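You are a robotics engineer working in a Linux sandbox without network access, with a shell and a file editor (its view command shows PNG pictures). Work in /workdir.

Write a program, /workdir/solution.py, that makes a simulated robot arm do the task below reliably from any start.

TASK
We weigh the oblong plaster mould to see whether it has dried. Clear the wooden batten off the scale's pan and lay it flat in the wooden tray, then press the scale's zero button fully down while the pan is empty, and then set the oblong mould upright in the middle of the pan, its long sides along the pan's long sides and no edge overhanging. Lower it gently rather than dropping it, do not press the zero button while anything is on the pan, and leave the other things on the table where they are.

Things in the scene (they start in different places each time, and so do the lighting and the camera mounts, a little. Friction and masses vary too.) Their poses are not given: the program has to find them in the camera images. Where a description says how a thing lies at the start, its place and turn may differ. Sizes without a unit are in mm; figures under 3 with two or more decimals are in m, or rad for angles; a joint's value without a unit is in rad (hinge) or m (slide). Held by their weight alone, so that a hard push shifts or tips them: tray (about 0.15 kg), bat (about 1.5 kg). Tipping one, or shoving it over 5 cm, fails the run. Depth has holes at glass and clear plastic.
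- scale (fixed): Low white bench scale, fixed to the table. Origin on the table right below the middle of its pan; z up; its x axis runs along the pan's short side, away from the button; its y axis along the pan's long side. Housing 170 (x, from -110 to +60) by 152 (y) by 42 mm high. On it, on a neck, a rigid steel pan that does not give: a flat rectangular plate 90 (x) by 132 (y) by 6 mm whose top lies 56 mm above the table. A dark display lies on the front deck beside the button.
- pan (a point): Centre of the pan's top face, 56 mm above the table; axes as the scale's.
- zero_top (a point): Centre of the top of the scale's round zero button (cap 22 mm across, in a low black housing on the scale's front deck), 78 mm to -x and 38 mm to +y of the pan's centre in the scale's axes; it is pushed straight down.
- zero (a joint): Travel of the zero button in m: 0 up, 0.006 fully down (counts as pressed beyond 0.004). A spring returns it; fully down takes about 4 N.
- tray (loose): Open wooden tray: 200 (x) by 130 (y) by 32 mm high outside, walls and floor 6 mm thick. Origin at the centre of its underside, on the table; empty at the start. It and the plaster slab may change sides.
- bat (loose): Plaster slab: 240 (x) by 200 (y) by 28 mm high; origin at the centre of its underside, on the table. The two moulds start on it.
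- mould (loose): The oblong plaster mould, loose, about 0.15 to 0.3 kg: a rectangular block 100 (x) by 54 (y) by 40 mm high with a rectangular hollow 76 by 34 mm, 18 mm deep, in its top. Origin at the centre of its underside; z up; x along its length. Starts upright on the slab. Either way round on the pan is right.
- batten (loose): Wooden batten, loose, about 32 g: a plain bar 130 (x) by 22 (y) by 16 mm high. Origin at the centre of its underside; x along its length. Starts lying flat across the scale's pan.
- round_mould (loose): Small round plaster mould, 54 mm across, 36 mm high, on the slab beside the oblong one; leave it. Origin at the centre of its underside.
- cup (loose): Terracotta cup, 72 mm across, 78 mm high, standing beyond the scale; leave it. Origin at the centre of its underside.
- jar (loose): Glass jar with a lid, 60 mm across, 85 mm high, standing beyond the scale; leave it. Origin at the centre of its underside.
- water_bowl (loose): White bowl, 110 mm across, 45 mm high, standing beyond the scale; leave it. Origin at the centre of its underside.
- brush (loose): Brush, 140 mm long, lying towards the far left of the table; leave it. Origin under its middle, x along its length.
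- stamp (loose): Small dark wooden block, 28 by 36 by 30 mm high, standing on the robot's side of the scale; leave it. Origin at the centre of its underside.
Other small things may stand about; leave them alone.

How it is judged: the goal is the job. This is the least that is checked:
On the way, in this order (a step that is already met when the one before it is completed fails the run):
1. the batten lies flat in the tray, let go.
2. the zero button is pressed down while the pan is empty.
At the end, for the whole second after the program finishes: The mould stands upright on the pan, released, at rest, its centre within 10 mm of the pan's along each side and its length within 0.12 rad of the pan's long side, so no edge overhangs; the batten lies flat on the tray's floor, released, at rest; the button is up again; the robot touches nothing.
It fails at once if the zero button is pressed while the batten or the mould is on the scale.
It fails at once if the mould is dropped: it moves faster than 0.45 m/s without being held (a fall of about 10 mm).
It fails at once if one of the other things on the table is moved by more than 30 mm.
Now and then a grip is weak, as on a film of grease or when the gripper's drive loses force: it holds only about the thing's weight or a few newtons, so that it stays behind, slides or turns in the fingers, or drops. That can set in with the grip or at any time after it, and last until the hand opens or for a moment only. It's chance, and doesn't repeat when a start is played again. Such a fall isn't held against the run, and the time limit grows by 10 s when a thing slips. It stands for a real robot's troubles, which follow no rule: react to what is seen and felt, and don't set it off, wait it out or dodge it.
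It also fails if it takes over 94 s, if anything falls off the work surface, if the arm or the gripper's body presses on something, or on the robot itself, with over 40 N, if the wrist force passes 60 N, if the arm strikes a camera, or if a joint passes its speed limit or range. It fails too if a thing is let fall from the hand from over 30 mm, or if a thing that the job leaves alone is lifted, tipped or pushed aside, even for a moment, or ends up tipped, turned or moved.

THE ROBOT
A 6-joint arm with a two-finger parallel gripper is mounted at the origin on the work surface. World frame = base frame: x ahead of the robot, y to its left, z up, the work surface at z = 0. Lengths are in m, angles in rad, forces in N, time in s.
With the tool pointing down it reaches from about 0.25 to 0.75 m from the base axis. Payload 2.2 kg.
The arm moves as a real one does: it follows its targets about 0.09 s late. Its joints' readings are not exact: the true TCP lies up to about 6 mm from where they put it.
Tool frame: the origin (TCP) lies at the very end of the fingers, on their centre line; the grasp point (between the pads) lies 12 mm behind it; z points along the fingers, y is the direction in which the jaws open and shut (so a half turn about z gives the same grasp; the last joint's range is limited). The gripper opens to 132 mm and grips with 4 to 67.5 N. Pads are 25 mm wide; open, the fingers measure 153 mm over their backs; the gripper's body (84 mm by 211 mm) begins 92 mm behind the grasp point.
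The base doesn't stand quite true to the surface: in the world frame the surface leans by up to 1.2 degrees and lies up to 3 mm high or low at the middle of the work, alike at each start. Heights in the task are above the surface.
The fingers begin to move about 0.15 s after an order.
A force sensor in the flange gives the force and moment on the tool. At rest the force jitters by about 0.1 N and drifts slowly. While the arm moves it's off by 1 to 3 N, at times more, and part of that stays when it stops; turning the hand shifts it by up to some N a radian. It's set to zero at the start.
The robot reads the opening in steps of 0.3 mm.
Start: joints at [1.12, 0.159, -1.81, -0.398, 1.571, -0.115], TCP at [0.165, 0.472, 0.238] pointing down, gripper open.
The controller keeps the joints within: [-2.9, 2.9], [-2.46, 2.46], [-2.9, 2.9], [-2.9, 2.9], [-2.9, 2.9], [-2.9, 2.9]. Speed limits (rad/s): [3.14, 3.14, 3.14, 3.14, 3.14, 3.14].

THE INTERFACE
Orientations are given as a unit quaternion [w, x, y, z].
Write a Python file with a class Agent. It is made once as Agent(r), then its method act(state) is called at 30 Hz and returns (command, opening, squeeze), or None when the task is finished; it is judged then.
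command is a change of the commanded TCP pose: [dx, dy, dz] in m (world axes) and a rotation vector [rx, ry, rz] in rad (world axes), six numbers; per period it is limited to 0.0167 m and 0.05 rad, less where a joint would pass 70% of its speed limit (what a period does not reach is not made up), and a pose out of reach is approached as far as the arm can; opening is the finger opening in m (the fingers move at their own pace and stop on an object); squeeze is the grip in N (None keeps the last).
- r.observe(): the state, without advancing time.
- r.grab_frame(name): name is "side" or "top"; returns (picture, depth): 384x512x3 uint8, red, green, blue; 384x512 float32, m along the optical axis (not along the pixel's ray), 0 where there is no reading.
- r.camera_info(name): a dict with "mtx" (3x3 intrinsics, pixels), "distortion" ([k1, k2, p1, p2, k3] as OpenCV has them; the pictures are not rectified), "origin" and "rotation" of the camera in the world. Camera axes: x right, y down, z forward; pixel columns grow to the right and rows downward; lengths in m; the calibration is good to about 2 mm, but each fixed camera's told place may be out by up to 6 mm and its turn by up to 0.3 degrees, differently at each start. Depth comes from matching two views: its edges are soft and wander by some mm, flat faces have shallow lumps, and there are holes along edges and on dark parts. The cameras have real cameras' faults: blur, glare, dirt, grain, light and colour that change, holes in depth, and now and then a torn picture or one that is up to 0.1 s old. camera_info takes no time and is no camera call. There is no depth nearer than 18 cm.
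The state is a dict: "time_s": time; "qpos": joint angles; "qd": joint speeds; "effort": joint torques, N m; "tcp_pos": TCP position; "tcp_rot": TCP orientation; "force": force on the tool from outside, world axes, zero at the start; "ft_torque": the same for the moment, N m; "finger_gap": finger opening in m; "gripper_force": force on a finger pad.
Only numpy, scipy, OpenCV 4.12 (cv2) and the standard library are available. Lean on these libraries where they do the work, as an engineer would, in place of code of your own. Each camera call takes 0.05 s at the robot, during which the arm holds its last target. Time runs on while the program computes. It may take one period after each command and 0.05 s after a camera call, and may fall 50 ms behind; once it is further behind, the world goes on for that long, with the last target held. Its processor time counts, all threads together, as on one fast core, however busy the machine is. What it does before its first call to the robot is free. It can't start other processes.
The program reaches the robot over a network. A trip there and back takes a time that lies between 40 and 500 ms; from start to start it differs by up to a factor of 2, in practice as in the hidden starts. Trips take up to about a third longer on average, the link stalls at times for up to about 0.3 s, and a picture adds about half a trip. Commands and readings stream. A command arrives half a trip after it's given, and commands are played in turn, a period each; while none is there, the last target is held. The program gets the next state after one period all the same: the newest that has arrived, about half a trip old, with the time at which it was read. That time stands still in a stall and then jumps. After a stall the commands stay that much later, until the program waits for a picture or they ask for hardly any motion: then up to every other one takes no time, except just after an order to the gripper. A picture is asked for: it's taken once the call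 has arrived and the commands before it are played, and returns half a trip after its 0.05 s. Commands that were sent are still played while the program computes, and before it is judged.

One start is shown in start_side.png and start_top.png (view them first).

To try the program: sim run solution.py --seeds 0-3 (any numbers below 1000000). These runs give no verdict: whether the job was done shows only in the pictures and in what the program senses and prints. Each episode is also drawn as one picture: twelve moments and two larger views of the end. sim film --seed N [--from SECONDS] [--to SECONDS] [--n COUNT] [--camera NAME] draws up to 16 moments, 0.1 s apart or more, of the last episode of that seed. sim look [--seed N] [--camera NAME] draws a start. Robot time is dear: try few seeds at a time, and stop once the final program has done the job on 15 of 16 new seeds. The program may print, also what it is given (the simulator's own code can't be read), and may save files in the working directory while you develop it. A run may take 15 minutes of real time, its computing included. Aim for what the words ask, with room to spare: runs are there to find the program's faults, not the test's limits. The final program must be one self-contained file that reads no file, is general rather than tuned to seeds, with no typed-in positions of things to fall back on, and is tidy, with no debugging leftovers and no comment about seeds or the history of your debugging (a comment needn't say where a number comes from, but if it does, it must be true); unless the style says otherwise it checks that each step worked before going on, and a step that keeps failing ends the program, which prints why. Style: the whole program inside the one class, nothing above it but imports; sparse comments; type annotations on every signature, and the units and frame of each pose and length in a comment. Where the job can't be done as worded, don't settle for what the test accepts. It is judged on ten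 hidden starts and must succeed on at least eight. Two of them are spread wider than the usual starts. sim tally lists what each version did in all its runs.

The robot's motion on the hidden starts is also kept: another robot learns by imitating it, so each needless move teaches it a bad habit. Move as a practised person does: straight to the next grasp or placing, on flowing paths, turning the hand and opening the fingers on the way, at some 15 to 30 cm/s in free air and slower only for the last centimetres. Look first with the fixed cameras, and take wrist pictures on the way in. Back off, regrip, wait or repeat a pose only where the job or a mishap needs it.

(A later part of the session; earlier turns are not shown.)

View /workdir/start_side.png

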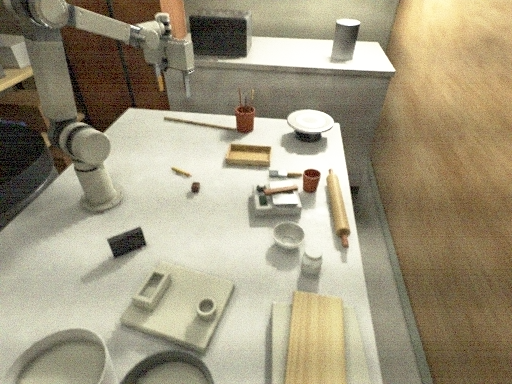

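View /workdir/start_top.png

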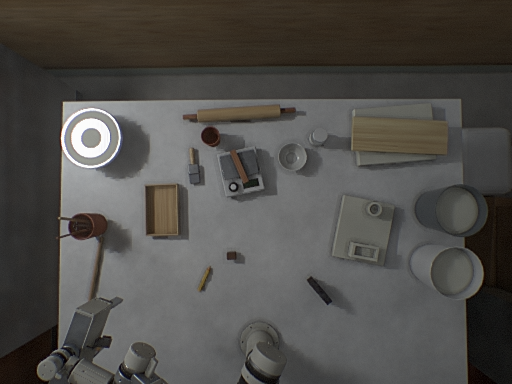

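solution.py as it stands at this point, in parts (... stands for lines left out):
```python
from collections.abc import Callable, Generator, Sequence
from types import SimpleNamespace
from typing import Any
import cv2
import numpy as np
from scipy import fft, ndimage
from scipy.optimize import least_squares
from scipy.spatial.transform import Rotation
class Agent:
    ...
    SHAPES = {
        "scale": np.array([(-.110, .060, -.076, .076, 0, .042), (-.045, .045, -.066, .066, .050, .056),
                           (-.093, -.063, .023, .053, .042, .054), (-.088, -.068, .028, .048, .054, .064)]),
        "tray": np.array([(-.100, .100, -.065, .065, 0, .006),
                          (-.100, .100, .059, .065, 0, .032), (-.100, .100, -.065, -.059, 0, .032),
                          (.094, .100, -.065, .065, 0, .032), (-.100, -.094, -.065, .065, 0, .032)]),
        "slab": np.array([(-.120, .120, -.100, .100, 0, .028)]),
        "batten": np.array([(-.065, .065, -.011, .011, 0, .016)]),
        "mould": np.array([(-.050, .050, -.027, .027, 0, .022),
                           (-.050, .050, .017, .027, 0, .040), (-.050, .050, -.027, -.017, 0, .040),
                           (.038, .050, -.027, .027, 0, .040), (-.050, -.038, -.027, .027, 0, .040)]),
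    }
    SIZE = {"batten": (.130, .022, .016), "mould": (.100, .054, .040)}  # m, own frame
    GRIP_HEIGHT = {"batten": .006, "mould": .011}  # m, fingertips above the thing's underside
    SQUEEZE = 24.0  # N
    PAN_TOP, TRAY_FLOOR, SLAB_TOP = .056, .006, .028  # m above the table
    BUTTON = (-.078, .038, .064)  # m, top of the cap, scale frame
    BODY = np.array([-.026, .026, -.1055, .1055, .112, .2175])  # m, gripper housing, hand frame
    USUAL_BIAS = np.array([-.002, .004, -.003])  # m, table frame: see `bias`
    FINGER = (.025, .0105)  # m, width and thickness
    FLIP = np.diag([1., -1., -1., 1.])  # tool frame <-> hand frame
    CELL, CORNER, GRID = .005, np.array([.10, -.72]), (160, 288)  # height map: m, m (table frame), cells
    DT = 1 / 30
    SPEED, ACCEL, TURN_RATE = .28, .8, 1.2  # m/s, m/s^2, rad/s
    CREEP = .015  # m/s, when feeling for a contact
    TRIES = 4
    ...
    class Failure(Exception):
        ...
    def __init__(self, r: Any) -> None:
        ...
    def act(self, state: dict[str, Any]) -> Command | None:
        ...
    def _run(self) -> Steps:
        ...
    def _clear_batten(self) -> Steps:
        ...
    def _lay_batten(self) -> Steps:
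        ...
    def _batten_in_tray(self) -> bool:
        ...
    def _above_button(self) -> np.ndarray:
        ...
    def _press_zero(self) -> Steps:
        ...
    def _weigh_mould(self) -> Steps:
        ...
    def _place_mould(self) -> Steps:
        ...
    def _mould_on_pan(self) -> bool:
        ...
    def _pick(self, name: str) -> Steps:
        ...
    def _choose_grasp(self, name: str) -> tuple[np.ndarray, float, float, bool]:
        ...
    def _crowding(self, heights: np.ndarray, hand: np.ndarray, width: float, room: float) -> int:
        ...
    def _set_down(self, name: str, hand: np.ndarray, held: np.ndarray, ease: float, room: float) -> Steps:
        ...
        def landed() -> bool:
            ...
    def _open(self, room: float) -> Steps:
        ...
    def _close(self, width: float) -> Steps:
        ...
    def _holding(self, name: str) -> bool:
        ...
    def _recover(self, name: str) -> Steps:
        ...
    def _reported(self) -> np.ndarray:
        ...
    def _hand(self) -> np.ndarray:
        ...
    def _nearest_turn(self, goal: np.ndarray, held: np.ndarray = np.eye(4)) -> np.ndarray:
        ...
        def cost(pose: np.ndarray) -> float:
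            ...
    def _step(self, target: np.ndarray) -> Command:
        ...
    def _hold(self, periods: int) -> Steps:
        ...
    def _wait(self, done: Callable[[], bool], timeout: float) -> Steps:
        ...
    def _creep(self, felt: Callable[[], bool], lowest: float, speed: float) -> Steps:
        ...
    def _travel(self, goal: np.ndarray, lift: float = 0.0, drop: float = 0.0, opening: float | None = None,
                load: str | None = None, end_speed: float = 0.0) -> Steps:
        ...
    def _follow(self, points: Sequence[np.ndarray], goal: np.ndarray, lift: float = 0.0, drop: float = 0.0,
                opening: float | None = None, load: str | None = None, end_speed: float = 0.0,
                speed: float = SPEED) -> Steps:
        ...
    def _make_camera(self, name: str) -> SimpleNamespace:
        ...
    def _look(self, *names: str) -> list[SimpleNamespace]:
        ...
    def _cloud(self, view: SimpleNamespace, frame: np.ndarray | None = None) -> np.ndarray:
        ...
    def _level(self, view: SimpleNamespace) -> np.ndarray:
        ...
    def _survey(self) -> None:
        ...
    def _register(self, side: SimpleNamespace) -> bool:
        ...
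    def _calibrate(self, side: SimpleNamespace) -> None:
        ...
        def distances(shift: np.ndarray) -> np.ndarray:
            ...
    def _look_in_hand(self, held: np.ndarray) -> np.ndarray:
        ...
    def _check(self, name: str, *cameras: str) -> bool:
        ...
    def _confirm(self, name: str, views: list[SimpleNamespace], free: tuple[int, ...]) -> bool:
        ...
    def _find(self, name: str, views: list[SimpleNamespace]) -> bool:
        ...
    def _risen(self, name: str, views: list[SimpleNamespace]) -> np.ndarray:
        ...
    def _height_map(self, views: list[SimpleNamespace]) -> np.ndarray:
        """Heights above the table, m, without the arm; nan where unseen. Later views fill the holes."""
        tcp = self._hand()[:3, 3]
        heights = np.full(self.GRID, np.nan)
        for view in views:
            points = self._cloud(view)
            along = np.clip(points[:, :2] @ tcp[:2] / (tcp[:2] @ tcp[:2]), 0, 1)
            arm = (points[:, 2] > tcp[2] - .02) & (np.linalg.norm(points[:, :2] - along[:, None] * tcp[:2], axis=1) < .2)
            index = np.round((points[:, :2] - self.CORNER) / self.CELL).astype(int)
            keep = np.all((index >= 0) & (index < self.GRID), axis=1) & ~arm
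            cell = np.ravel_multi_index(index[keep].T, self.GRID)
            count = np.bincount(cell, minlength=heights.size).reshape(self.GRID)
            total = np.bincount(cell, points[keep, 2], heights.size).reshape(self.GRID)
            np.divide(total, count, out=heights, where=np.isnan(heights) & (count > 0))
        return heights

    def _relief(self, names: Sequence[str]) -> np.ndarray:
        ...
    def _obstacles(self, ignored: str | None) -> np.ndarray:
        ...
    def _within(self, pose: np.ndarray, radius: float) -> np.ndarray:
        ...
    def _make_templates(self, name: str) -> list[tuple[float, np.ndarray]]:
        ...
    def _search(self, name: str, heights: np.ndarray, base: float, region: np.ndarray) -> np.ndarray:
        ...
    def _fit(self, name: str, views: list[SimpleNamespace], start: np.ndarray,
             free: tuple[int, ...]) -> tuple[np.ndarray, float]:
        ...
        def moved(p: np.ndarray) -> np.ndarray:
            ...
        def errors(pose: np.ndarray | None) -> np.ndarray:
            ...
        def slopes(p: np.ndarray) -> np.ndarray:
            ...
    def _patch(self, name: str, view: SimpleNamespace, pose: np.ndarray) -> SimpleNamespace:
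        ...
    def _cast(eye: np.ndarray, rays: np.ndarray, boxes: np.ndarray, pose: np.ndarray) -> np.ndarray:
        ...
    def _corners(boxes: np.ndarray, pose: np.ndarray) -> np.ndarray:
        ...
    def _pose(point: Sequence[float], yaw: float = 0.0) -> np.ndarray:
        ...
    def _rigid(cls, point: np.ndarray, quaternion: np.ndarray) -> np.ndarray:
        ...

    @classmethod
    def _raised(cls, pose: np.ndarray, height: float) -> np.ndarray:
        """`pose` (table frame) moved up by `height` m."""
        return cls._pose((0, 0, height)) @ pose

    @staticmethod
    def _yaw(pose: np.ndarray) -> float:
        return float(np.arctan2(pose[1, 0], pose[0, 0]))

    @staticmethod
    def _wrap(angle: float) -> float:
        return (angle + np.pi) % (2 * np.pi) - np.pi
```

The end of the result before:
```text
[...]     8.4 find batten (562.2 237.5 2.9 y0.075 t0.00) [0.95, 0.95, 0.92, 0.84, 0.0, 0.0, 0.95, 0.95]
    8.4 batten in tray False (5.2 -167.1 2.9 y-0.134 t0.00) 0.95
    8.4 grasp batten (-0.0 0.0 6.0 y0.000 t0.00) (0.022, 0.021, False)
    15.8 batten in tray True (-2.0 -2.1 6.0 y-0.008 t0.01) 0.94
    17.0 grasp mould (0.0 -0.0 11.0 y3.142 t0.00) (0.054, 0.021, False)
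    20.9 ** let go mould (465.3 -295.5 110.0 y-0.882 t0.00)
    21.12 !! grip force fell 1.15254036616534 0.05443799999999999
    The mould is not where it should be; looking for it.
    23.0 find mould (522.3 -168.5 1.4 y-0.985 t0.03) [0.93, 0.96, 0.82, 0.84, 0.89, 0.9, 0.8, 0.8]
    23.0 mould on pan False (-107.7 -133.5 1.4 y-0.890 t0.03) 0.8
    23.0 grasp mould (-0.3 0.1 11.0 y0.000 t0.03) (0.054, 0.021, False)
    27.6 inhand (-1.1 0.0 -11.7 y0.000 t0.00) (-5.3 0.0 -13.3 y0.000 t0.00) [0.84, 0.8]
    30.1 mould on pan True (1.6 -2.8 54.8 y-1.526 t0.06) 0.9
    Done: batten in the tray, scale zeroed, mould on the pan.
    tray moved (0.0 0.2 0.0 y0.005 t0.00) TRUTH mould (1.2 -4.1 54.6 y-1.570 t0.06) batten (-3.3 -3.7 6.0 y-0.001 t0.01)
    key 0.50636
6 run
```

```bash
cd /workdir; awk 'length>120{print FILENAME": "FNR" "length}' solution.py; sed -n 1,395p solution.py
```

```text
solution.py: 579 121
from collections.abc import Callable, Generator, Sequence
from types import SimpleNamespace
from typing import Any

import cv2
import numpy as np
from scipy import fft, ndimage
from scipy.optimize import least_squares
from scipy.spatial.transform import Rotation


class Agent:
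    """Clears the batten into the tray, zeroes the scale and sets the mould on its pan.

    Units are m, rad, N and s. Unless noted, points and poses (4x4) are in the table frame: the
    world frame leaned so that z = 0 is the work surface, as the top camera sees it.
    A hand pose is the TCP's, half turned about its x axis so that z points up the fingers.
    """

    # Boxes (x0, x1, y0, y1, z0, z1), m, in each thing's own frame.
    SHAPES = {
        "scale": np.array([(-.110, .060, -.076, .076, 0, .042), (-.045, .045, -.066, .066, .050, .056),
                           (-.093, -.063, .023, .053, .042, .054), (-.088, -.068, .028, .048, .054, .064)]),
        "tray": np.array([(-.100, .100, -.065, .065, 0, .006),
                          (-.100, .100, .059, .065, 0, .032), (-.100, .100, -.065, -.059, 0, .032),
                          (.094, .100, -.065, .065, 0, .032), (-.100, -.094, -.065, .065, 0, .032)]),
        "slab": np.array([(-.120, .120, -.100, .100, 0, .028)]),
        "batten": np.array([(-.065, .065, -.011, .011, 0, .016)]),
        "mould": np.array([(-.050, .050, -.027, .027, 0, .022),
                           (-.050, .050, .017, .027, 0, .040), (-.050, .050, -.027, -.017, 0, .040),
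                           (.038, .050, -.027, .027, 0, .040), (-.050, -.038, -.027, .027, 0, .040)]),
    }
    SIZE = {"batten": (.130, .022, .016), "mould": (.100, .054, .040)}  # m, own frame
    GRIP_HEIGHT = {"batten": .006, "mould": .011}  # m, fingertips above the thing's underside
    SQUEEZE = 24.0  # N
    PAN_TOP, TRAY_FLOOR, SLAB_TOP = .056, .006, .028  # m above the table
    BUTTON = (-.078, .038, .064)  # m, top of the cap, scale frame
    BODY = np.array([-.026, .026, -.1055, .1055, .112, .2175])  # m, gripper housing, hand frame
    USUAL_BIAS = np.array([-.002, .004, -.003])  # m, table frame: see `bias`
    FINGER = (.025, .0105)  # m, width and thickness
    FLIP = np.diag([1., -1., -1., 1.])  # tool frame <-> hand frame

    CELL, CORNER, GRID = .005, np.array([.10, -.72]), (160, 288)  # height map: m, m (table frame), cells
    DT = 1 / 30
    SPEED, ACCEL, TURN_RATE = .28, .8, 1.2  # m/s, m/s^2, rad/s
    CREEP = .015  # m/s, when feeling for a contact
    TRIES = 4

    Command = tuple[np.ndarray, float, float]
    Steps = Generator[Command, None, Any]

    class Failure(Exception):
        """The job cannot go on."""

    def __init__(self, r: Any) -> None:
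        cv2.setNumThreads(1)
        self.robot = r
        self.cells = self.CORNER + self.CELL * np.moveaxis(np.indices(self.GRID), 0, -1)  # m, table frame
        self.templates = {name: self._make_templates(name) for name in self.SHAPES}
        self.cameras = {name: self._make_camera(name) for name in ("top", "side")}
        self.things: dict[str, np.ndarray] = {}  # poses, table frame
        self.ground = np.zeros(self.GRID)  # m above the table, without the batten and the mould
        self.table = np.eye(4)  # pose of the table frame in the world
        self.bias = np.zeros(3)  # m, table frame: where the hand is seen minus where its joints put it
        self.target = np.eye(4)  # commanded hand pose, table frame, without the bias
        self.state: dict[str, Any] = {}
        self.sightings = 0  # of the hand, averaged in the bias
        self.opening = .132  # m
        self.program = self._run()

    def act(self, state: dict[str, Any]) -> Command | None:
        self.state = state
        try:
            return next(self.program, None)
        except self.Failure as why:
            print(f"Giving up: {why}")
            return None

    # ---- The job ----

    def _run(self) -> Steps:
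        self._survey()
        yield from self._clear_batten()
        yield from self._press_zero()
        yield from self._weigh_mould()
        print("Done: batten in the tray, scale zeroed, mould on the pan.")

    def _clear_batten(self) -> Steps:
        for _ in range(self.TRIES):
            if (yield from self._pick("batten")) and (yield from self._lay_batten()):
                yield from self._travel(self._above_button(), lift=.030, drop=.008, opening=0.0)
                if self._check("batten", "top") and self._batten_in_tray():
                    return
            print("The batten did not get to the tray's floor; looking for it.")
            yield from self._recover("batten")
            if self._batten_in_tray():
                yield from self._travel(self._above_button(), drop=.008, opening=0.0)
                return
        raise self.Failure("the batten could not be laid flat in the tray")

    def _lay_batten(self) -> Steps:
        """Carries the held batten to the tray and lets go; False if it is lost on the way."""
        held = np.linalg.inv(self._hand()) @ self.things["batten"]  # pose, hand frame
        heights = self._obstacles("batten")
        hands = [self._nearest_turn(self.things["tray"] @ self._pose((0, aside, self.TRAY_FLOOR)), held)
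                 @ np.linalg.inv(held) for aside in (0, .01, -.01, .02, -.02)]
        hand = min(hands, key=lambda pose: self._crowding(heights, pose, self.SIZE["batten"][1], .006))
        if not (yield from self._travel(self._raised(hand, .006), lift=.012, drop=.030, load="batten",
                                        end_speed=self.CREEP)):
            return False
        # A fingertip may be on the light tray's floor, and would drag it along in a wide opening.
        return (yield from self._set_down("batten", hand, held, ease=.003, room=.006))

    def _batten_in_tray(self) -> bool:
        pose = np.linalg.inv(self.things["tray"]) @ self.things["batten"]  # tray frame
        corners = self._corners(self.SHAPES["batten"], pose)
        return bool(np.all(np.abs(corners[:, :2]) < (.098, .063)) and corners[:, 2].max() < .035
                    and pose[2, 2] > .97)

    def _above_button(self) -> np.ndarray:
        """Hand pose over the button, already turned half way to the mould."""
        point = (self.things["scale"] @ self._pose(self.BUTTON))[:3, 3] + (0, 0, .007)
        yaw = (self._yaw(self._hand()) + self._yaw(self._nearest_turn(self.things["mould"]))) / 2
        return self._nearest_turn(self._pose(point, yaw))

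    def _press_zero(self) -> Steps:
        for _ in range(self.TRIES):
            rest = self.state["force"][2]
            touched, top = yield from self._creep(
                lambda: self.state["gripper_force"] > .3 or self.state["force"][2] > rest + 3,
                self.BUTTON[2] - .007, .020)
            if touched:
                stopped, _ = yield from self._creep(lambda: self.state["force"][2] > rest + 8,
                                                    self.BUTTON[2] - .016, .008)
                # The cap gives softly before it meets its stop; anything beside it is hard at once.
                if stopped and top - self._hand()[2, 3] > .004:
                    yield from self._hold(3)
                    return
            print("The button did not go down as it should; aiming again.")
            yield from self._travel(self._raised(self._above_button(), .005))
            yield from self._hold(8)
            self._calibrate(self._look("side")[0])
            yield from self._travel(self._above_button())
        raise self.Failure("the zero button could not be pressed down")

    def _weigh_mould(self) -> Steps:
        for _ in range(self.TRIES):
            placed = (yield from self._pick("mould")) and (yield from self._place_mould())
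            if placed:
                yield from self._travel(self._raised(self._hand(), .085))
                yield from self._hold(2)
            if not (placed and self._check("mould", "top", "side")):
                print("The mould is not where it should be; looking for it.")
                yield from self._recover("mould")
            if self._mould_on_pan():
                return
        raise self.Failure("the mould could not be set in the middle of the pan")

    def _place_mould(self) -> Steps:
        """Carries the held mould to the pan and lets go; False if it is lost on the way."""
        held = np.linalg.inv(self._hand()) @ self.things["mould"]  # pose, hand frame
        spot = self._nearest_turn(self.things["scale"] @ self._pose((0, 0, self.PAN_TOP), np.pi / 2), held)
        hand = spot @ np.linalg.inv(held)
        if not (yield from self._travel(self._raised(hand, .025), lift=.020, drop=.005, load="mould")):
            return False
        yield from self._hold(4)
        held = self._look_in_hand(held)
        hand = spot @ np.linalg.inv(held)
        if not (yield from self._follow([self._raised(hand, .004)[:3, 3]], hand, end_speed=self.CREEP,
                                        load="mould", speed=.07)):
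            return False
        return (yield from self._set_down("mould", hand, held, ease=.001, room=.016))

    def _mould_on_pan(self) -> bool:
        pose = np.linalg.inv(self.things["scale"]) @ self.things["mould"]  # scale frame
        return bool(np.abs(pose[:2, 3]).max() < .0065 and abs(pose[2, 3] - self.PAN_TOP) < .008
                    and abs(pose[0, 0]) < .09 and pose[2, 2] > .97)

    # ---- Picking up and putting down ----

    def _pick(self, name: str) -> Steps:
        """Goes to the thing and closes on it; False if the fingers do not find it."""
        hand, width, room, tight = self._choose_grasp(name)
        opening = min(width + 2 * room, .132)
        if tight:
            yield from self._travel(self._raised(hand, .045), lift=.010, drop=.010, opening=opening, end_speed=.020)
            rest = self.state["force"][2]
            yield from self._creep(lambda: self.state["force"][2] > rest + 5, hand[2, 3] + .004, .020)
            if self._hand()[2, 3] > hand[2, 3] + .007:
                return False
        else:
            yield from self._travel(hand, lift=.010, drop=self.SIZE[name][2] + .008, opening=opening)
        yield from self._hold(2)
        self.opening = 0.0
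        yield from self._hold(5)
        if np.linalg.norm(hand[:2, 3] - self.things["scale"][:2, 3]) < .12:
            self._calibrate(self._look("side")[0])
        yield from self._close(width)
        if self._holding(name) and self.state["gripper_force"] < self.SQUEEZE / 3:
            print("The grip is weak; gripping afresh.")
            yield from self._open(.008)
            yield from self._close(width)
        if abs(self.state["finger_gap"] - width) > .004:
            return False
        # Closing centres the thing between the pads and squares it to them.
        hand = self._hand()
        held = np.linalg.inv(hand) @ self.things[name]
        held[:3, :3] = self._pose((0, 0, 0), np.pi / 2 * np.round(self._yaw(held) / (np.pi / 2)))[:3, :3]
        held[1, 3] = 0
        self.things[name] = hand @ held
        return True

    def _choose_grasp(self, name: str) -> tuple[np.ndarray, float, float, bool]:
        """Hand pose (table frame), grasped width, room beside each pad (m), and whether it is a tight fit."""
        length, width, _ = self.SIZE[name]
        pose = self.things[name]
        if pose[2, 2] > .993:
            pose = self._pose(pose[:3, 3], self._yaw(pose))
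        heights = self._obstacles(name)
        options = [(shift * length, 0.0, width) for shift in (0, .12, -.12, .25, -.25)]
        if length < .11:
            options.append((0, np.pi / 2, length))
        grasps = []
        for shift, turn, span in options:
            hand = self._nearest_turn(pose @ self._pose((shift, 0, self.GRIP_HEIGHT[name]), turn))
            for room in (.021, .015, .010, .006):
                blocked = self._crowding(heights, hand, span, room)
                grasps.append((blocked + 50 * (abs(shift) - room) + turn, blocked, hand, span, room))
                if not blocked:
                    break
        _, blocked, hand, span, room = min(grasps, key=lambda grasp: grasp[0])
        if not .22 < np.hypot(*hand[:2, 3]) < .79:
            raise self.Failure(f"the {name} lies out of reach")
        return hand, span, room, blocked > 0 or room < .012

    def _crowding(self, heights: np.ndarray, hand: np.ndarray, width: float, room: float) -> int:
        """How many cells are in the way of the hand (table frame), open by `room` around `width` (m)."""
        near = self._within(hand, .16) & (heights > .012)
        x, y, z = ((np.c_[self.cells[near], heights[near]] - hand[:3, 3]) @ hand[:3, :3]).T  # m, hand frame
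        x, y = np.abs(x), np.abs(y)
        fingers = (x < self.FINGER[0] / 2 + .005) & (y < width / 2 + room + self.FINGER[1] + .007) & (z > .001)
        body = ((x < .040) & (y < self.BODY[3] + .012) | (x < .080) & (y < .030)) & (z > self.BODY[4] - .020)
        return int(np.sum(fingers & (y > width / 2 + .003) | body))

    def _set_down(self, name: str, hand: np.ndarray, held: np.ndarray, ease: float, room: float) -> Steps:
        """Feels down to about `hand` (table frame), takes the load off by `ease` m and opens by `room` m a side.

        `held` is the thing's pose in the hand frame. False if the thing is lost first.
        """
        rest = self.state["force"][2]

        def landed() -> bool:
            early = self._hand()[2, 3] > hand[2, 3] + .003
            return self.state["force"][2] > rest + (8 if early else 4.5) or not self._holding(name)

        felt, _ = yield from self._creep(landed, (hand @ held)[2, 3] - .008, self.CREEP)
        if not self._holding(name):
            return False
        if not felt:
            raise self.Failure(f"no surface is felt under the {name}")
        self.things[name] = hand @ held
        yield self._step(self._raised(self.target, self._reported()[2, 3] + ease - self.target[2, 3]))
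        yield from self._open(room)
        return True

    def _open(self, room: float) -> Steps:
        """Lets go, opening by `room` m on each side."""
        gap = self.state["finger_gap"]
        self.opening = min(gap + 2 * room, .132)
        if not (yield from self._wait(lambda: self.state["finger_gap"] > min(gap + .003, .130), 2.0)):
            raise self.Failure("the fingers do not open")

    def _close(self, width: float) -> Steps:
        """Closes on something `width` m wide."""
        self.opening = 0.0
        yield from self._wait(lambda: self.state["finger_gap"] < width + .002, 1.5)
        yield from self._wait(lambda: self.state["gripper_force"] > .8 * self.SQUEEZE, .1)

    def _holding(self, name: str) -> bool:
        return self.state["finger_gap"] > self.SIZE[name][1] - .008

    def _recover(self, name: str) -> Steps:
        """Lets go, makes room for the cameras and finds the thing wherever it has come to lie."""
        if self.state["finger_gap"] > .010 and self.opening < .010:
            yield from self._open(.015)
        x, y, z = self._hand()[:3, 3]
        reach, bearing, yaw = np.hypot(x, y), np.arctan2(y, x), self._yaw(self._hand())
        aside = bearing - np.copysign(.7, bearing)
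        for radius, angle, height in ((reach, bearing, max(z, .16)), (max(reach - .2, .3), bearing, .22),
                                      (.3, aside, .22)):
            spot = self._pose((radius * np.cos(angle), radius * np.sin(angle), height), yaw)
            yield from self._travel(self._nearest_turn(spot), lift=.03)
            yield from self._hold(5)
            if self._find(name, self._look("top", "top", "side")):
                return
        raise self.Failure(f"the {name} " + ("cannot be found" if self.things[name][2, 2] > .8 else "has fallen over"))

    # ---- Motion ----

    def _reported(self) -> np.ndarray:
        """Hand pose by the joints' readings, table frame."""
        tool = self._rigid(self.state["tcp_pos"], self.state["tcp_rot"])
        return np.linalg.inv(self.table) @ tool @ self.FLIP

    def _hand(self) -> np.ndarray:
        """Hand pose corrected to agree with the cameras, table frame."""
        return self._pose(self.bias) @ self._reported()

    def _nearest_turn(self, goal: np.ndarray, held: np.ndarray = np.eye(4)) -> np.ndarray:
        """`goal` (table frame) or its half turn, whichever needs less turning within the last joint's range.

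        The goal is for the hand or, if given, for a thing at the pose `held` in the hand frame.
        """
        now = self._hand()
        twist = self._wrap(self._yaw(now) - np.arctan2(now[1, 3], now[0, 3]))
        swing = np.arctan2(goal[1, 3], goal[0, 3]) - np.arctan2(now[1, 3], now[0, 3])

        def cost(pose: np.ndarray) -> float:
            turn = self._wrap(self._yaw(pose) - self._yaw(now @ held))
            wrist = abs(twist + turn - swing)
            return abs(turn) + .3 * wrist + 10 * (wrist > 2.6)

        return min(goal, goal @ self._pose((0, 0, 0), np.pi), key=cost)

    def _step(self, target: np.ndarray) -> Command:
        """The command that moves the commanded pose to `target` (table frame, without the bias)."""
        shift = target[:3, 3] - self.target[:3, 3]
        turn = Rotation.from_matrix(target[:3, :3] @ self.target[:3, :3].T).as_rotvec()
        self.target = target
        return np.r_[self.table[:3, :3] @ shift, self.table[:3, :3] @ turn], self.opening, self.SQUEEZE

    def _hold(self, periods: int) -> Steps:
        for _ in range(periods):
            yield self._step(self.target)

    def _wait(self, done: Callable[[], bool], timeout: float) -> Steps:
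        deadline = self.state["time_s"] + timeout
        while not done() and self.state["time_s"] < deadline:
            yield self._step(self.target)
        return done()

    def _creep(self, felt: Callable[[], bool], lowest: float, speed: float) -> Steps:
        """Sinks until `felt` or to height `lowest`; gives whether it was felt and the last height before."""
        lead = .0045  # m the command may run ahead of the readings, which bounds the force if the link stalls
        height = self._hand()[2, 3]  # m, table frame
        for _ in range(150):
            if felt() or height < lowest:
                break
            height = self._hand()[2, 3]
            ahead = self._reported()[2, 3] - self.target[2, 3]
            yield self._step(self._raised(self.target, -np.clip(lead - ahead, 0, speed * self.DT)))
        return felt(), height

    def _travel(self, goal: np.ndarray, lift: float = 0.0, drop: float = 0.0, opening: float | None = None,
                load: str | None = None, end_speed: float = 0.0) -> Steps:
        """Arcs over the scene to the hand pose `goal`, the first `lift` and last `drop` m along the fingers."""
        start, end = self.target[:3, 3] + self.bias, goal[:3, 3]
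        run = end[:2] - start[:2]
        distance = np.linalg.norm(run) + 1e-6
        if distance < .02 and not drop:
            return (yield from self._follow([end], goal, opening=opening, load=load, end_speed=end_speed))
        out, into = start + lift * self.target[:3, 2], end + drop * goal[:3, 2]
        along = np.clip((self.cells - start[:2]) @ run / distance ** 2, 0, 1)
        offset = np.linalg.norm(self.cells - start[:2] - along[..., None] * run, axis=-1)
        heights = self._obstacles(load)
        clear = max(heights[offset < .08].max() + (.045 if load else .030),
                    heights[offset < .13].max() + .025 - self.BODY[4])
        ease = min(.035, distance / 2)
        first = np.r_[out[:2], max(clear, out[2] + ease)]
        second = np.r_[into[:2], max(clear, into[2] + ease)]
        bend = (second - first) * min(.5, .10 / distance)
        t = np.linspace(0, 1, 40)[:, None]
        leave = (1 - t) ** 2 * out + 2 * t * (1 - t) * first + t ** 2 * (first + bend)
        arrive = (1 - t) ** 2 * (second - bend) + 2 * t * (1 - t) * second + t ** 2 * into
        if start[2] > clear:
            leave, lift = leave[:0], 0.0
        return (yield from self._follow([*leave, *arrive, end], goal, lift, drop, opening, load, end_speed))

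    def _follow(self, points: Sequence[np.ndarray], goal: np.ndarray, lift: float = 0.0, drop: float = 0.0,
                opening: float | None = None, load: str | None = None, end_speed: float = 0.0,
                speed: float = SPEED) -> Steps:
        """Runs through `points` (table frame), turning to `goal`; brakes and gives False if `load` is lost."""
        start = self.target
        path = np.vstack([start[:3, 3], np.array(points) - self.bias])
        knots = np.r_[0, np.cumsum(np.linalg.norm(np.diff(path, axis=0), axis=1) + 1e-7)]
        s, ds = np.linspace(0, knots[-1], 300, retstep=True)  # m along the path
        path = np.stack([np.interp(s, knots, axis) for axis in path.T], axis=1)
        turn = Rotation.from_matrix(goal[:3, :3] @ start[:3, :3].T).as_rotvec()
        share = np.clip((s - lift) / max(s[-1] - lift - drop, 1e-7), 0, 1)
        share = share ** 2 * (3 - 2 * share)

        curvature = np.linalg.norm(ndimage.gaussian_filter1d(
            np.gradient(np.gradient(path, ds, axis=0), ds, axis=0), 3, axis=0), axis=1)
        limit = np.minimum(speed, np.sqrt(1.3 * self.ACCEL / (curvature + 1e-6)))
        limit = np.minimum(limit, self.TURN_RATE / (np.linalg.norm(turn) * np.gradient(share, ds) + 1e-6))
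```

```bash
cd /workdir; python3 - <<'E'
s=open('solution.py').read()
def rep(a,b):
    global s
    assert s.count(a)==1,a
    s=s.replace(a,b)
rep("# m, table frame: see `bias`","# m, table frame: first guess at `bias`")
rep('''            arm = (points[:, 2] > tcp[2] - .02) & (np.linalg.norm(points[:, :2] - along[:, None] * tcp[:2], axis=1) < .2)
''','''            offset = np.linalg.norm(points[:, :2] - along[:, None] * tcp[:2], axis=1)
            arm = (points[:, 2] > tcp[2] - .02) & (offset < .2)
''')
rep('"""Hand pose over the button, already turned half way to the mould."""','"""Hand pose (table frame) over the button, already turned half way to the mould."""')
rep('''"""Sinks until `felt` or to height `lowest`; gives whether it was felt and the last height before."""''','''"""Sinks until `felt` or to `lowest` m above the table; gives `felt` and the last height before it."""''')
rep('''"""Arcs over the scene to the hand pose `goal`, the first `lift` and last `drop` m along the fingers."""''','''"""Arcs over the scene to the hand pose `goal` (table frame); False if the thing `load` is lost.

        The first `lift` and last `drop` m run along the fingers, which go to `opening` m on the way.
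        """''')
rep('''"""Runs through `points` (table frame), turning to `goal`; brakes and gives False if `load` is lost."""''','''"""Runs through `points` (m, table frame) while turning to `goal`; the rest is as for `_travel`."""''')
rep('''    def _yaw(pose: np.ndarray) -> float:
''','''    def _yaw(pose: np.ndarray) -> float:
        """Heading of the pose's x axis, rad, in the frame that it is given in."""
''')
open('solution.py','w').write(s)
E
awk 'length>120' solution.py; md5sum solution.py; sim run solution.py --seeds 100-107
```

```text
971f8567564c31446307e200706a4fad  solution.py
seed 100: ran (20.82 s, 0.19 s of it while the program computed)
  peaks (forces smoothed over 0.04 s; joint_speed as a share of its limit): {'wrist_N': 26.43, 'joint_speed': 0.53}
  printed:
    Done: batten in the tray, scale zeroed, mould on the pan.
seed 101: ran (20.87 s, 0.19 s of it while the program computed)
  peaks (forces smoothed over 0.04 s; joint_speed as a share of its limit): {'wrist_N': 20.99, 'joint_speed': 0.29}
  printed:
    Done: batten in the tray, scale zeroed, mould on the pan.
seed 102: ran (19.23 s, 0.19 s of it while the program computed)
  peaks (forces smoothed over 0.04 s; joint_speed as a share of its limit): {'wrist_N': 32.01, 'joint_speed': 0.29}
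  printed:
    Done: batten in the tray, scale zeroed, mould on the pan.
seed 103: ran (21.23 s, 0.21 s of it while the program computed)
  peaks (forces smoothed over 0.04 s; joint_speed as a share of its limit): {'wrist_N': 27.83, 'joint_speed': 0.45}
  printed:
    Done: batten in the tray, scale zeroed, mould on the pan.
seed 104: ran (20.93 s, 0.17 s of it while the program computed)
  peaks (forces smoothed over 0.04 s; joint_speed as a share of its limit): {'wrist_N': 22.23, 'joint_speed': 0.48}
  printed:
    Done: batten in the tray, scale zeroed, mould on the pan.
seed 105: ran (23.43 s, 0.3 s of it while the program computed)
  peaks (forces smoothed over 0.04 s; joint_speed as a share of its limit): {'wrist_N': 22.1, 'joint_speed': 0.28}
  printed:
    The batten did not get to the tray's floor; looking for it.
    Done: batten in the tray, scale zeroed, mould on the pan.
seed 106: ran (23.17 s, 0.17 s of it while the program computed)
  peaks (forces smoothed over 0.04 s; joint_speed as a share of its limit): {'wrist_N': 20.54, 'joint_speed': 0.27}
  printed:
    Done: batten in the tray, scale zeroed, mould on the pan.
seed 107: ran (21.61 s, 0.17 s of it while the program computed)
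  peaks (forces smoothed over 0.04 s; joint_speed as a share of its limit): {'wrist_N': 28.71, 'joint_speed': 0.52}
  printed:
    Done: batten in the tray, scale zeroed, mould on the pan.
seed 100 drawn, picture: /workdir/pics/film_44_100.png
seed 101 drawn, picture: /workdir/pics/film_44_101.png
seed 102 drawn, picture: /workdir/pics/film_44_102.png
seed 103 drawn, picture: /workdir/pics/film_44_103.png
seed 104 drawn, picture: /workdir/pics/film_44_104.png
seed 105 drawn, picture: /workdir/pics/film_44_105.png
seed 106 drawn, picture: /workdir/pics/film_44_106.png
seed 107 drawn, picture: /workdir/pics/film_44_107.png
8 run
```

```bash
cd /workdir; sim run solution.py --seeds 108-115 | grep -v drawn; cat > ends.py <<'E'
import cv2,numpy as np,glob
fs=[glob.glob(f'pics/film_*_{s}.png')[-1] for s in range(100,116)]
for k in range(2):
    t=[]
    for s,f in list(zip(range(100,116),fs))[k*8:k*8+8]:
        im=cv2.imread(f)[675:]; a=np.hstack([im[130:330,120:480],im[130:330,800:1040]]); a=cv2.resize(a,None,fx=1.65,fy=1.65,interpolation=cv2.INTER_CUBIC); cv2.putText(a,str(s),(5,22),0,.8,(0,255,255),2); t.append(a)
    cv2.imwrite(f'pics/ends{k}.png',np.vstack([np.hstack(t[i:i+2]) for i in range(0,8,2)]))
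E
python3 ends.py; sim film --seed 105 --from 4 --to 10 --n 16
```

View /workdir/pics/ends0.png

View /workdir/pics/ends1.png

```text
seed 108: ran (20.9 s, 0.19 s of it while the program computed)
  peaks (forces smoothed over 0.04 s; joint_speed as a share of its limit): {'wrist_N': 26.54, 'joint_speed': 0.29}
  printed:
    Done: batten in the tray, scale zeroed, mould on the pan.
seed 109: ran (21.04 s, 0.17 s of it while the program computed)
  peaks (forces smoothed over 0.04 s; joint_speed as a share of its limit): {'wrist_N': 20.56, 'joint_speed': 0.35}
  printed:
    Done: batten in the tray, scale zeroed, mould on the pan.
seed 110: ran (21.55 s, 0.17 s of it while the program computed)
  peaks (forces smoothed over 0.04 s; joint_speed as a share of its limit): {'wrist_N': 20.57, 'joint_speed': 0.31}
  printed:
    Done: batten in the tray, scale zeroed, mould on the pan.
seed 111: ran (21.37 s, 0.17 s of it while the program computed)
  peaks (forces smoothed over 0.04 s; joint_speed as a share of its limit): {'wrist_N': 25.9, 'joint_speed': 0.38}
  printed:
    Done: batten in the tray, scale zeroed, mould on the pan.
seed 112: ran (21.37 s, 0.17 s of it while the program computed)
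  peaks (forces smoothed over 0.04 s; joint_speed as a share of its limit): {'wrist_N': 25.03, 'joint_speed': 0.45}
  printed:
    Done: batten in the tray, scale zeroed, mould on the pan.
seed 113: ran (22.27 s, 0.19 s of it while the program computed)
  peaks (forces smoothed over 0.04 s; joint_speed as a share of its limit): {'wrist_N': 21.95, 'joint_speed': 0.32}
  printed:
    Done: batten in the tray, scale zeroed, mould on the pan.
seed 114: ran (20.88 s, 0.19 s of it while the program computed)
  peaks (forces smoothed over 0.04 s; joint_speed as a share of its limit): {'wrist_N': 31.07, 'joint_speed': 0.35}
  printed:
    Done: batten in the tray, scale zeroed, mould on the pan.
seed 115: ran (20.16 s, 0.19 s of it while the program computed)
  peaks (forces smoothed over 0.04 s; joint_speed as a share of its limit): {'wrist_N': 19.78, 'joint_speed': 0.46}
  printed:
    Done: batten in the tray, scale zeroed, mould on the pan.
8 run
picture: /workdir/pics/part_0_105.png
```

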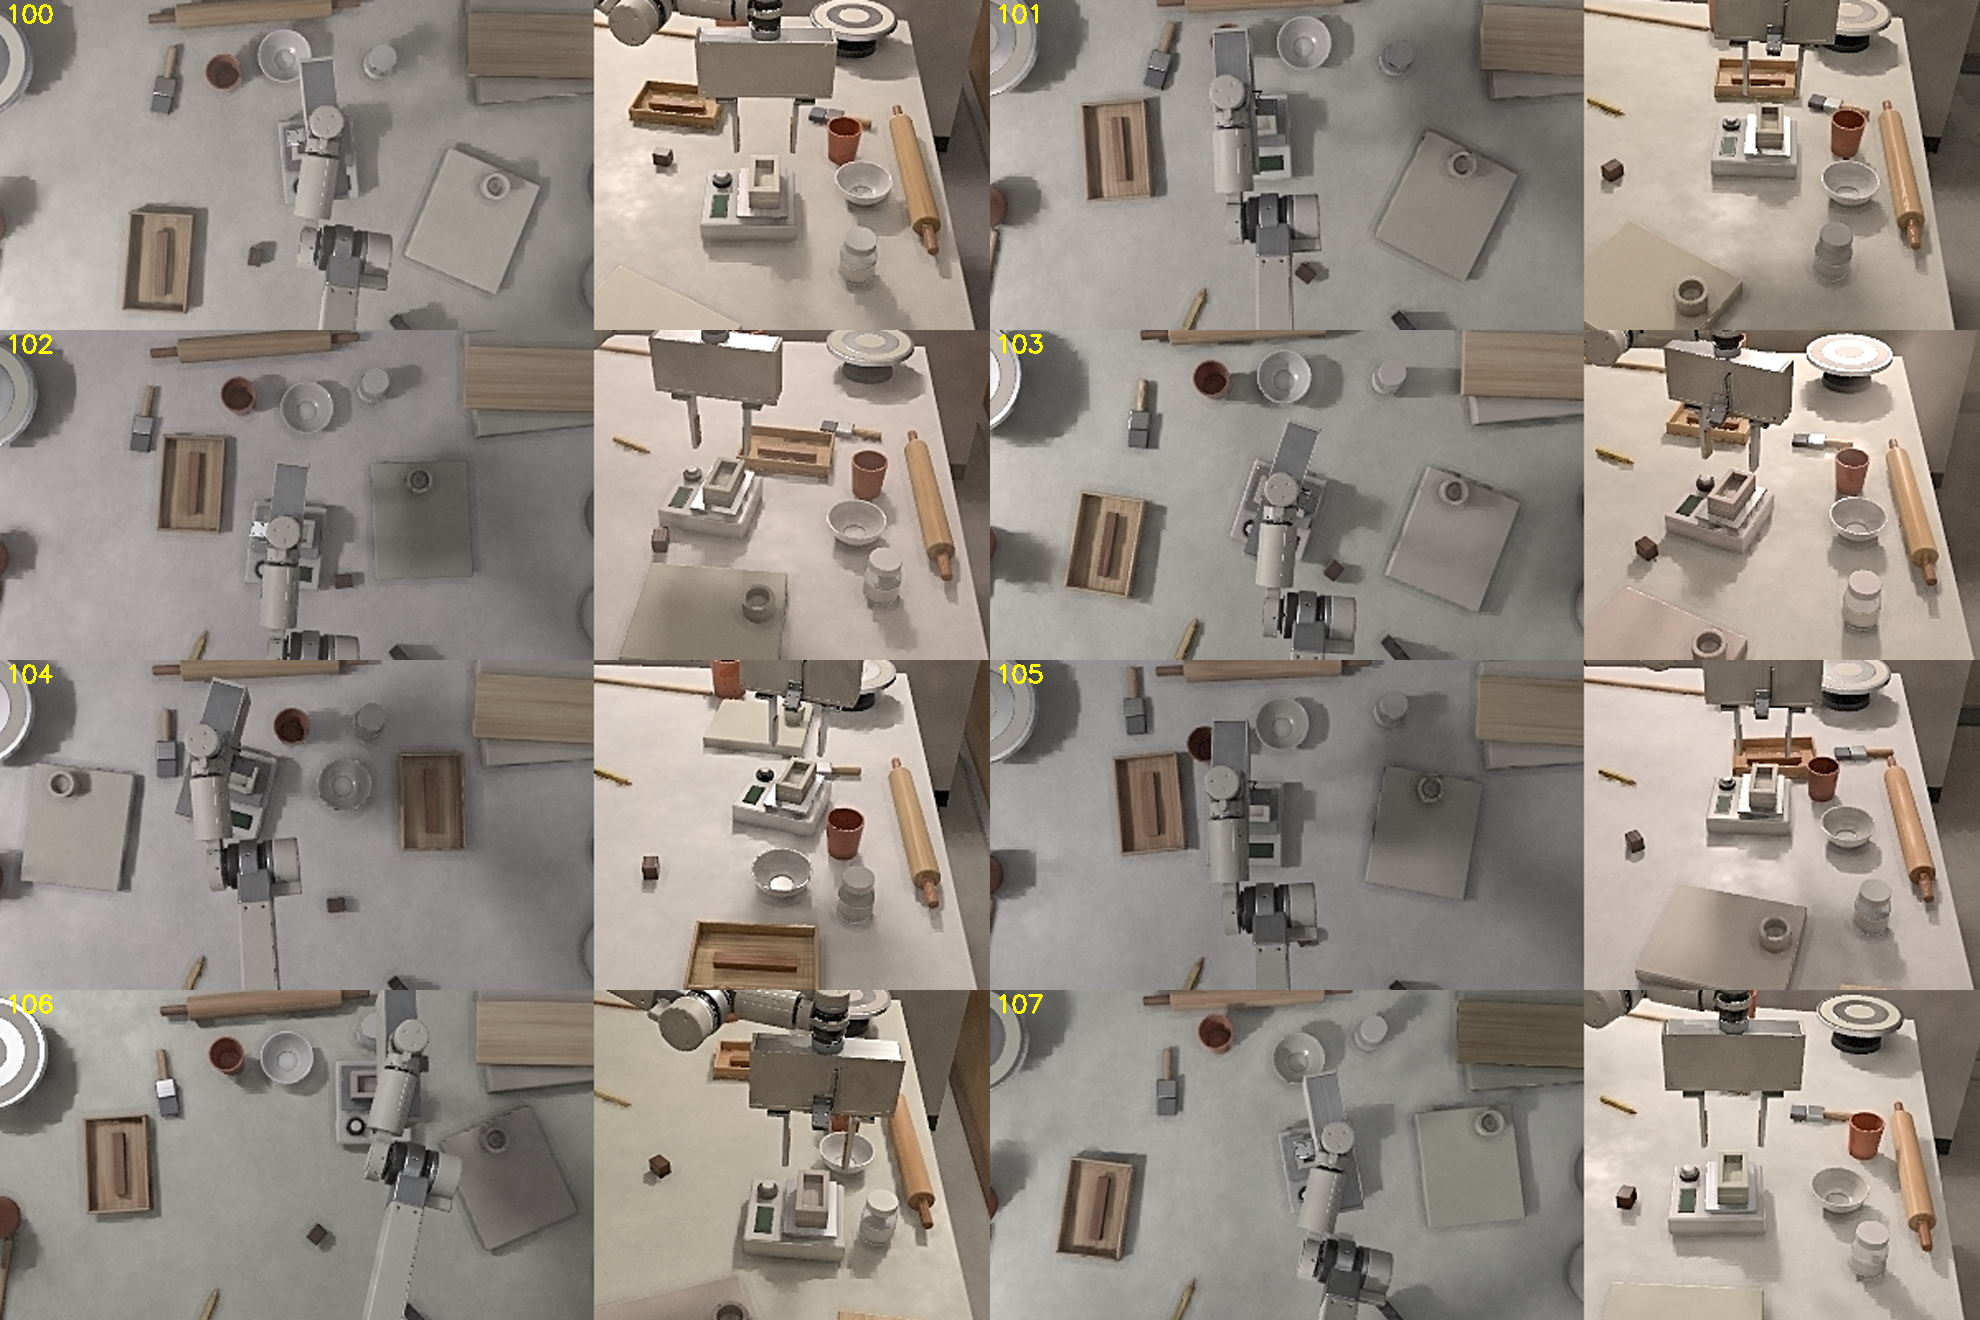

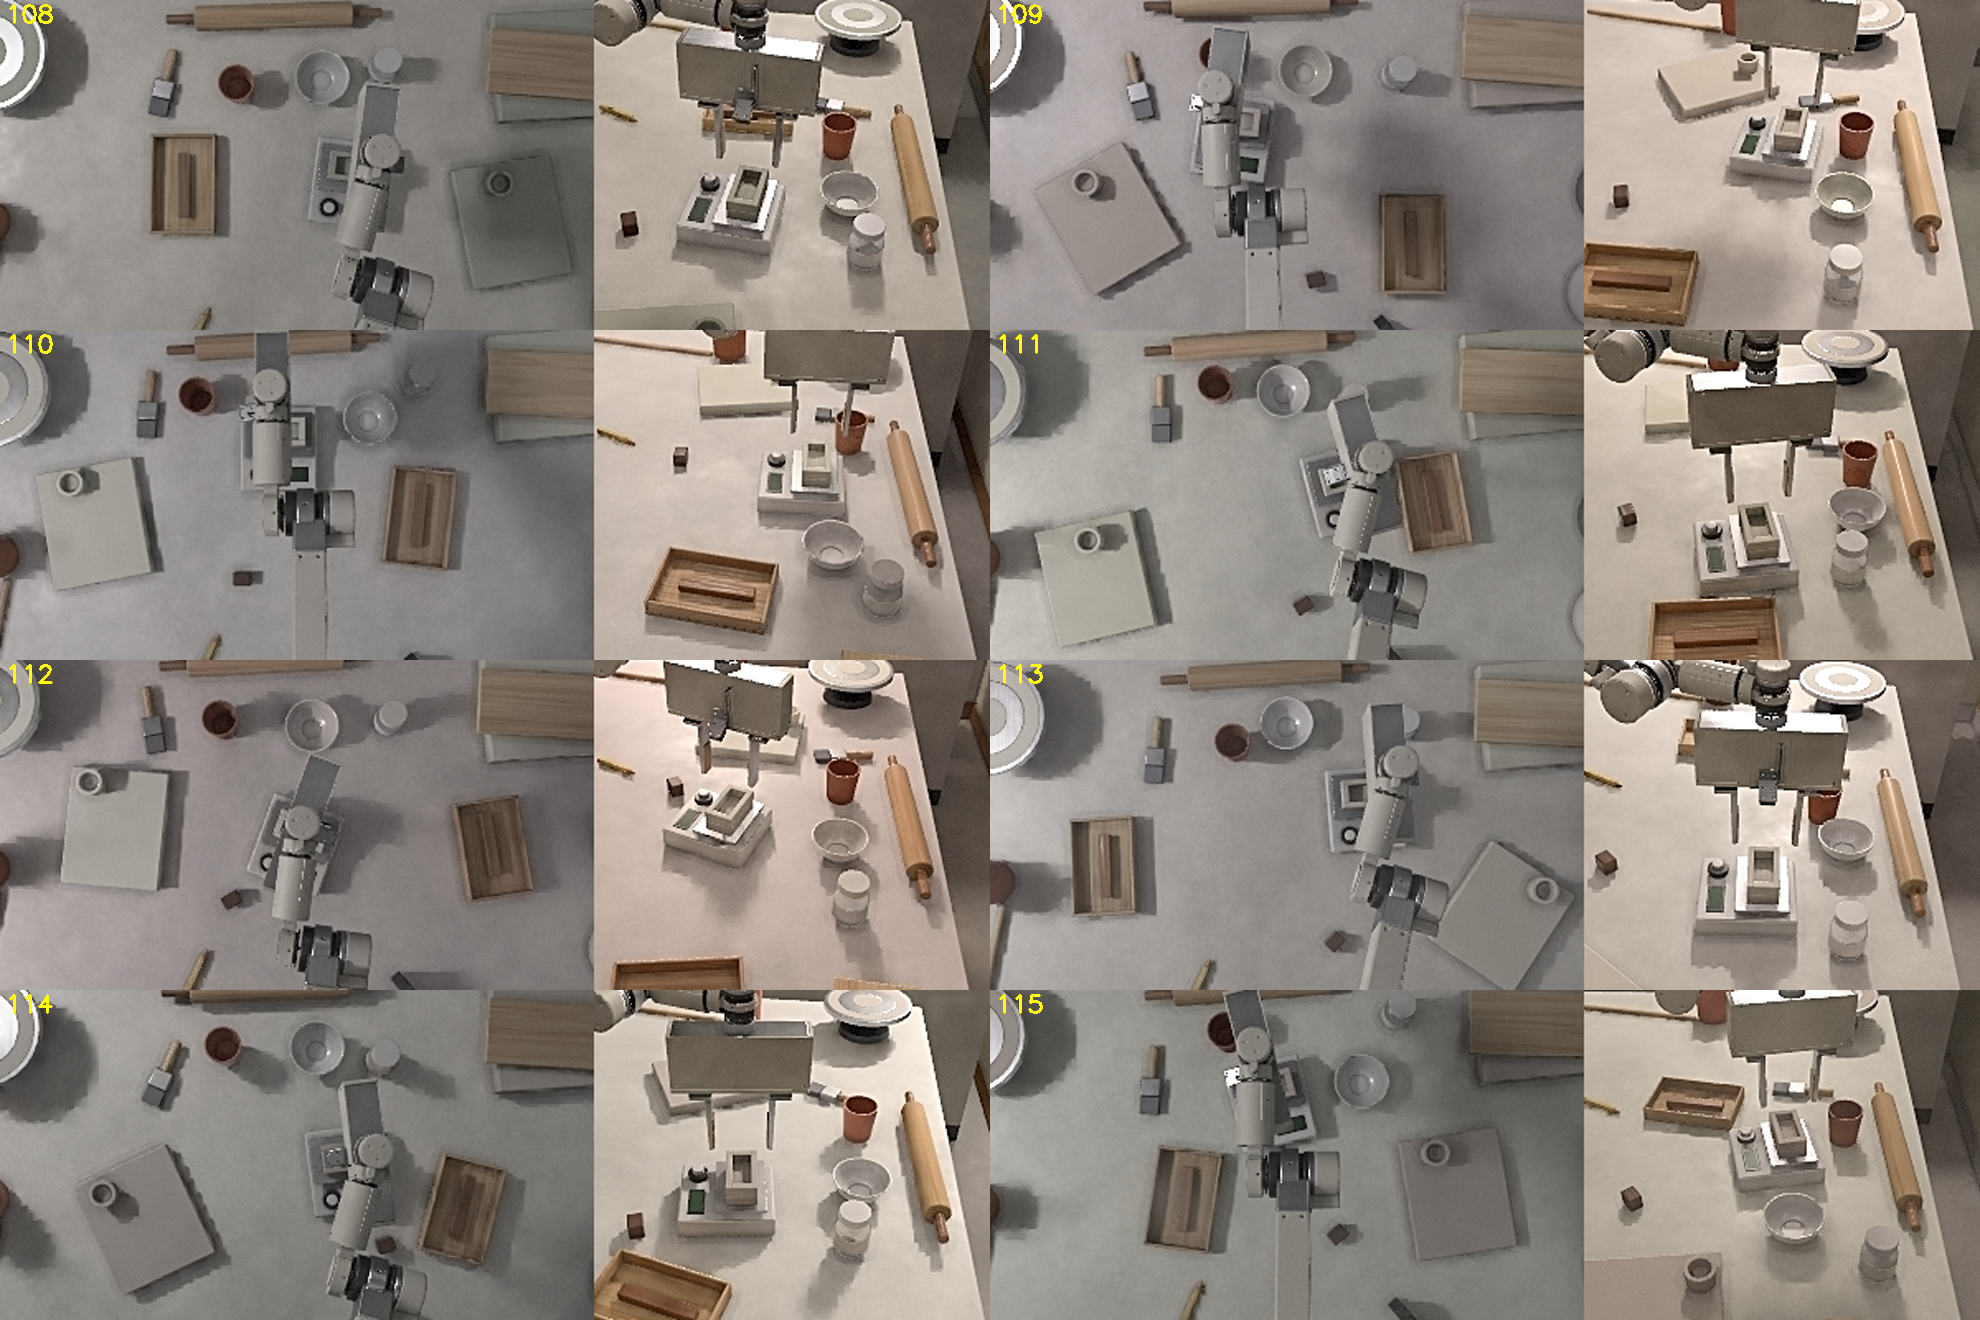

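View /workdir/pics/part_0_105.png

```bash
cd /workdir; sim tally; md5sum solution.py
```

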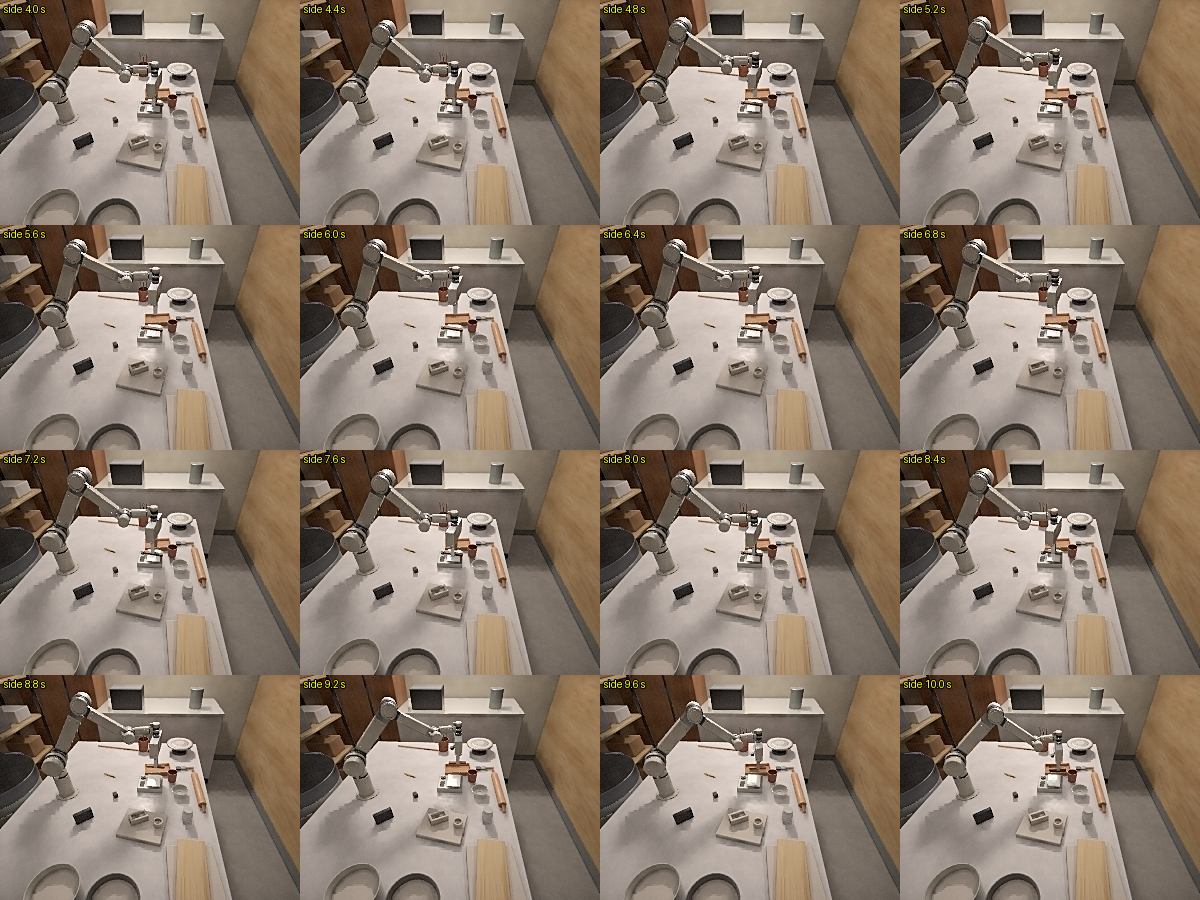

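```text
version 1, grab.py: 4 runs, on seeds 0-3; peak wrist force 0 N, highest fall 0 mm, largest shift of a thing to be left alone 0 mm
version 2, ex1.py: 2 runs, on seeds 0-1; peak wrist force 35 N, highest fall 0 mm, largest shift of a thing to be left alone 0 mm
version 3, dev.py: 2 runs, on seeds 0-1; peak wrist force 24 N, highest fall 0 mm, largest shift of a thing to be left alone 0 mm
version 4, dev.py: 8 runs, on seeds 2-9; peak wrist force 30 N, highest fall 0 mm, largest shift of a thing to be left alone 0 mm
version 5, dev.py: 6 runs, on seeds 10-15; peak wrist force 28 N, highest fall 62 mm, largest shift of a thing to be left alone 0 mm
version 6, dev.py: 5 runs, on seeds 12,14-17; peak wrist force 60 N, highest fall 69 mm, largest shift of a thing to be left alone 0 mm
version 7, dev.py: 3 runs, on seeds 18-20; peak wrist force 26 N, highest fall 0 mm, largest shift of a thing to be left alone 0 mm
version 8, dev.py: 6 runs, on seeds 16,21-25; peak wrist force 26 N, highest fall 88 mm, largest shift of a thing to be left alone 1 mm
version 9, solution.py as it stands: 16 runs, on seeds 100-115; peak wrist force 32 N, highest fall 0 mm, largest shift of a thing to be left alone 0 mm
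971f8567564c31446307e200706a4fad  solution.py
```

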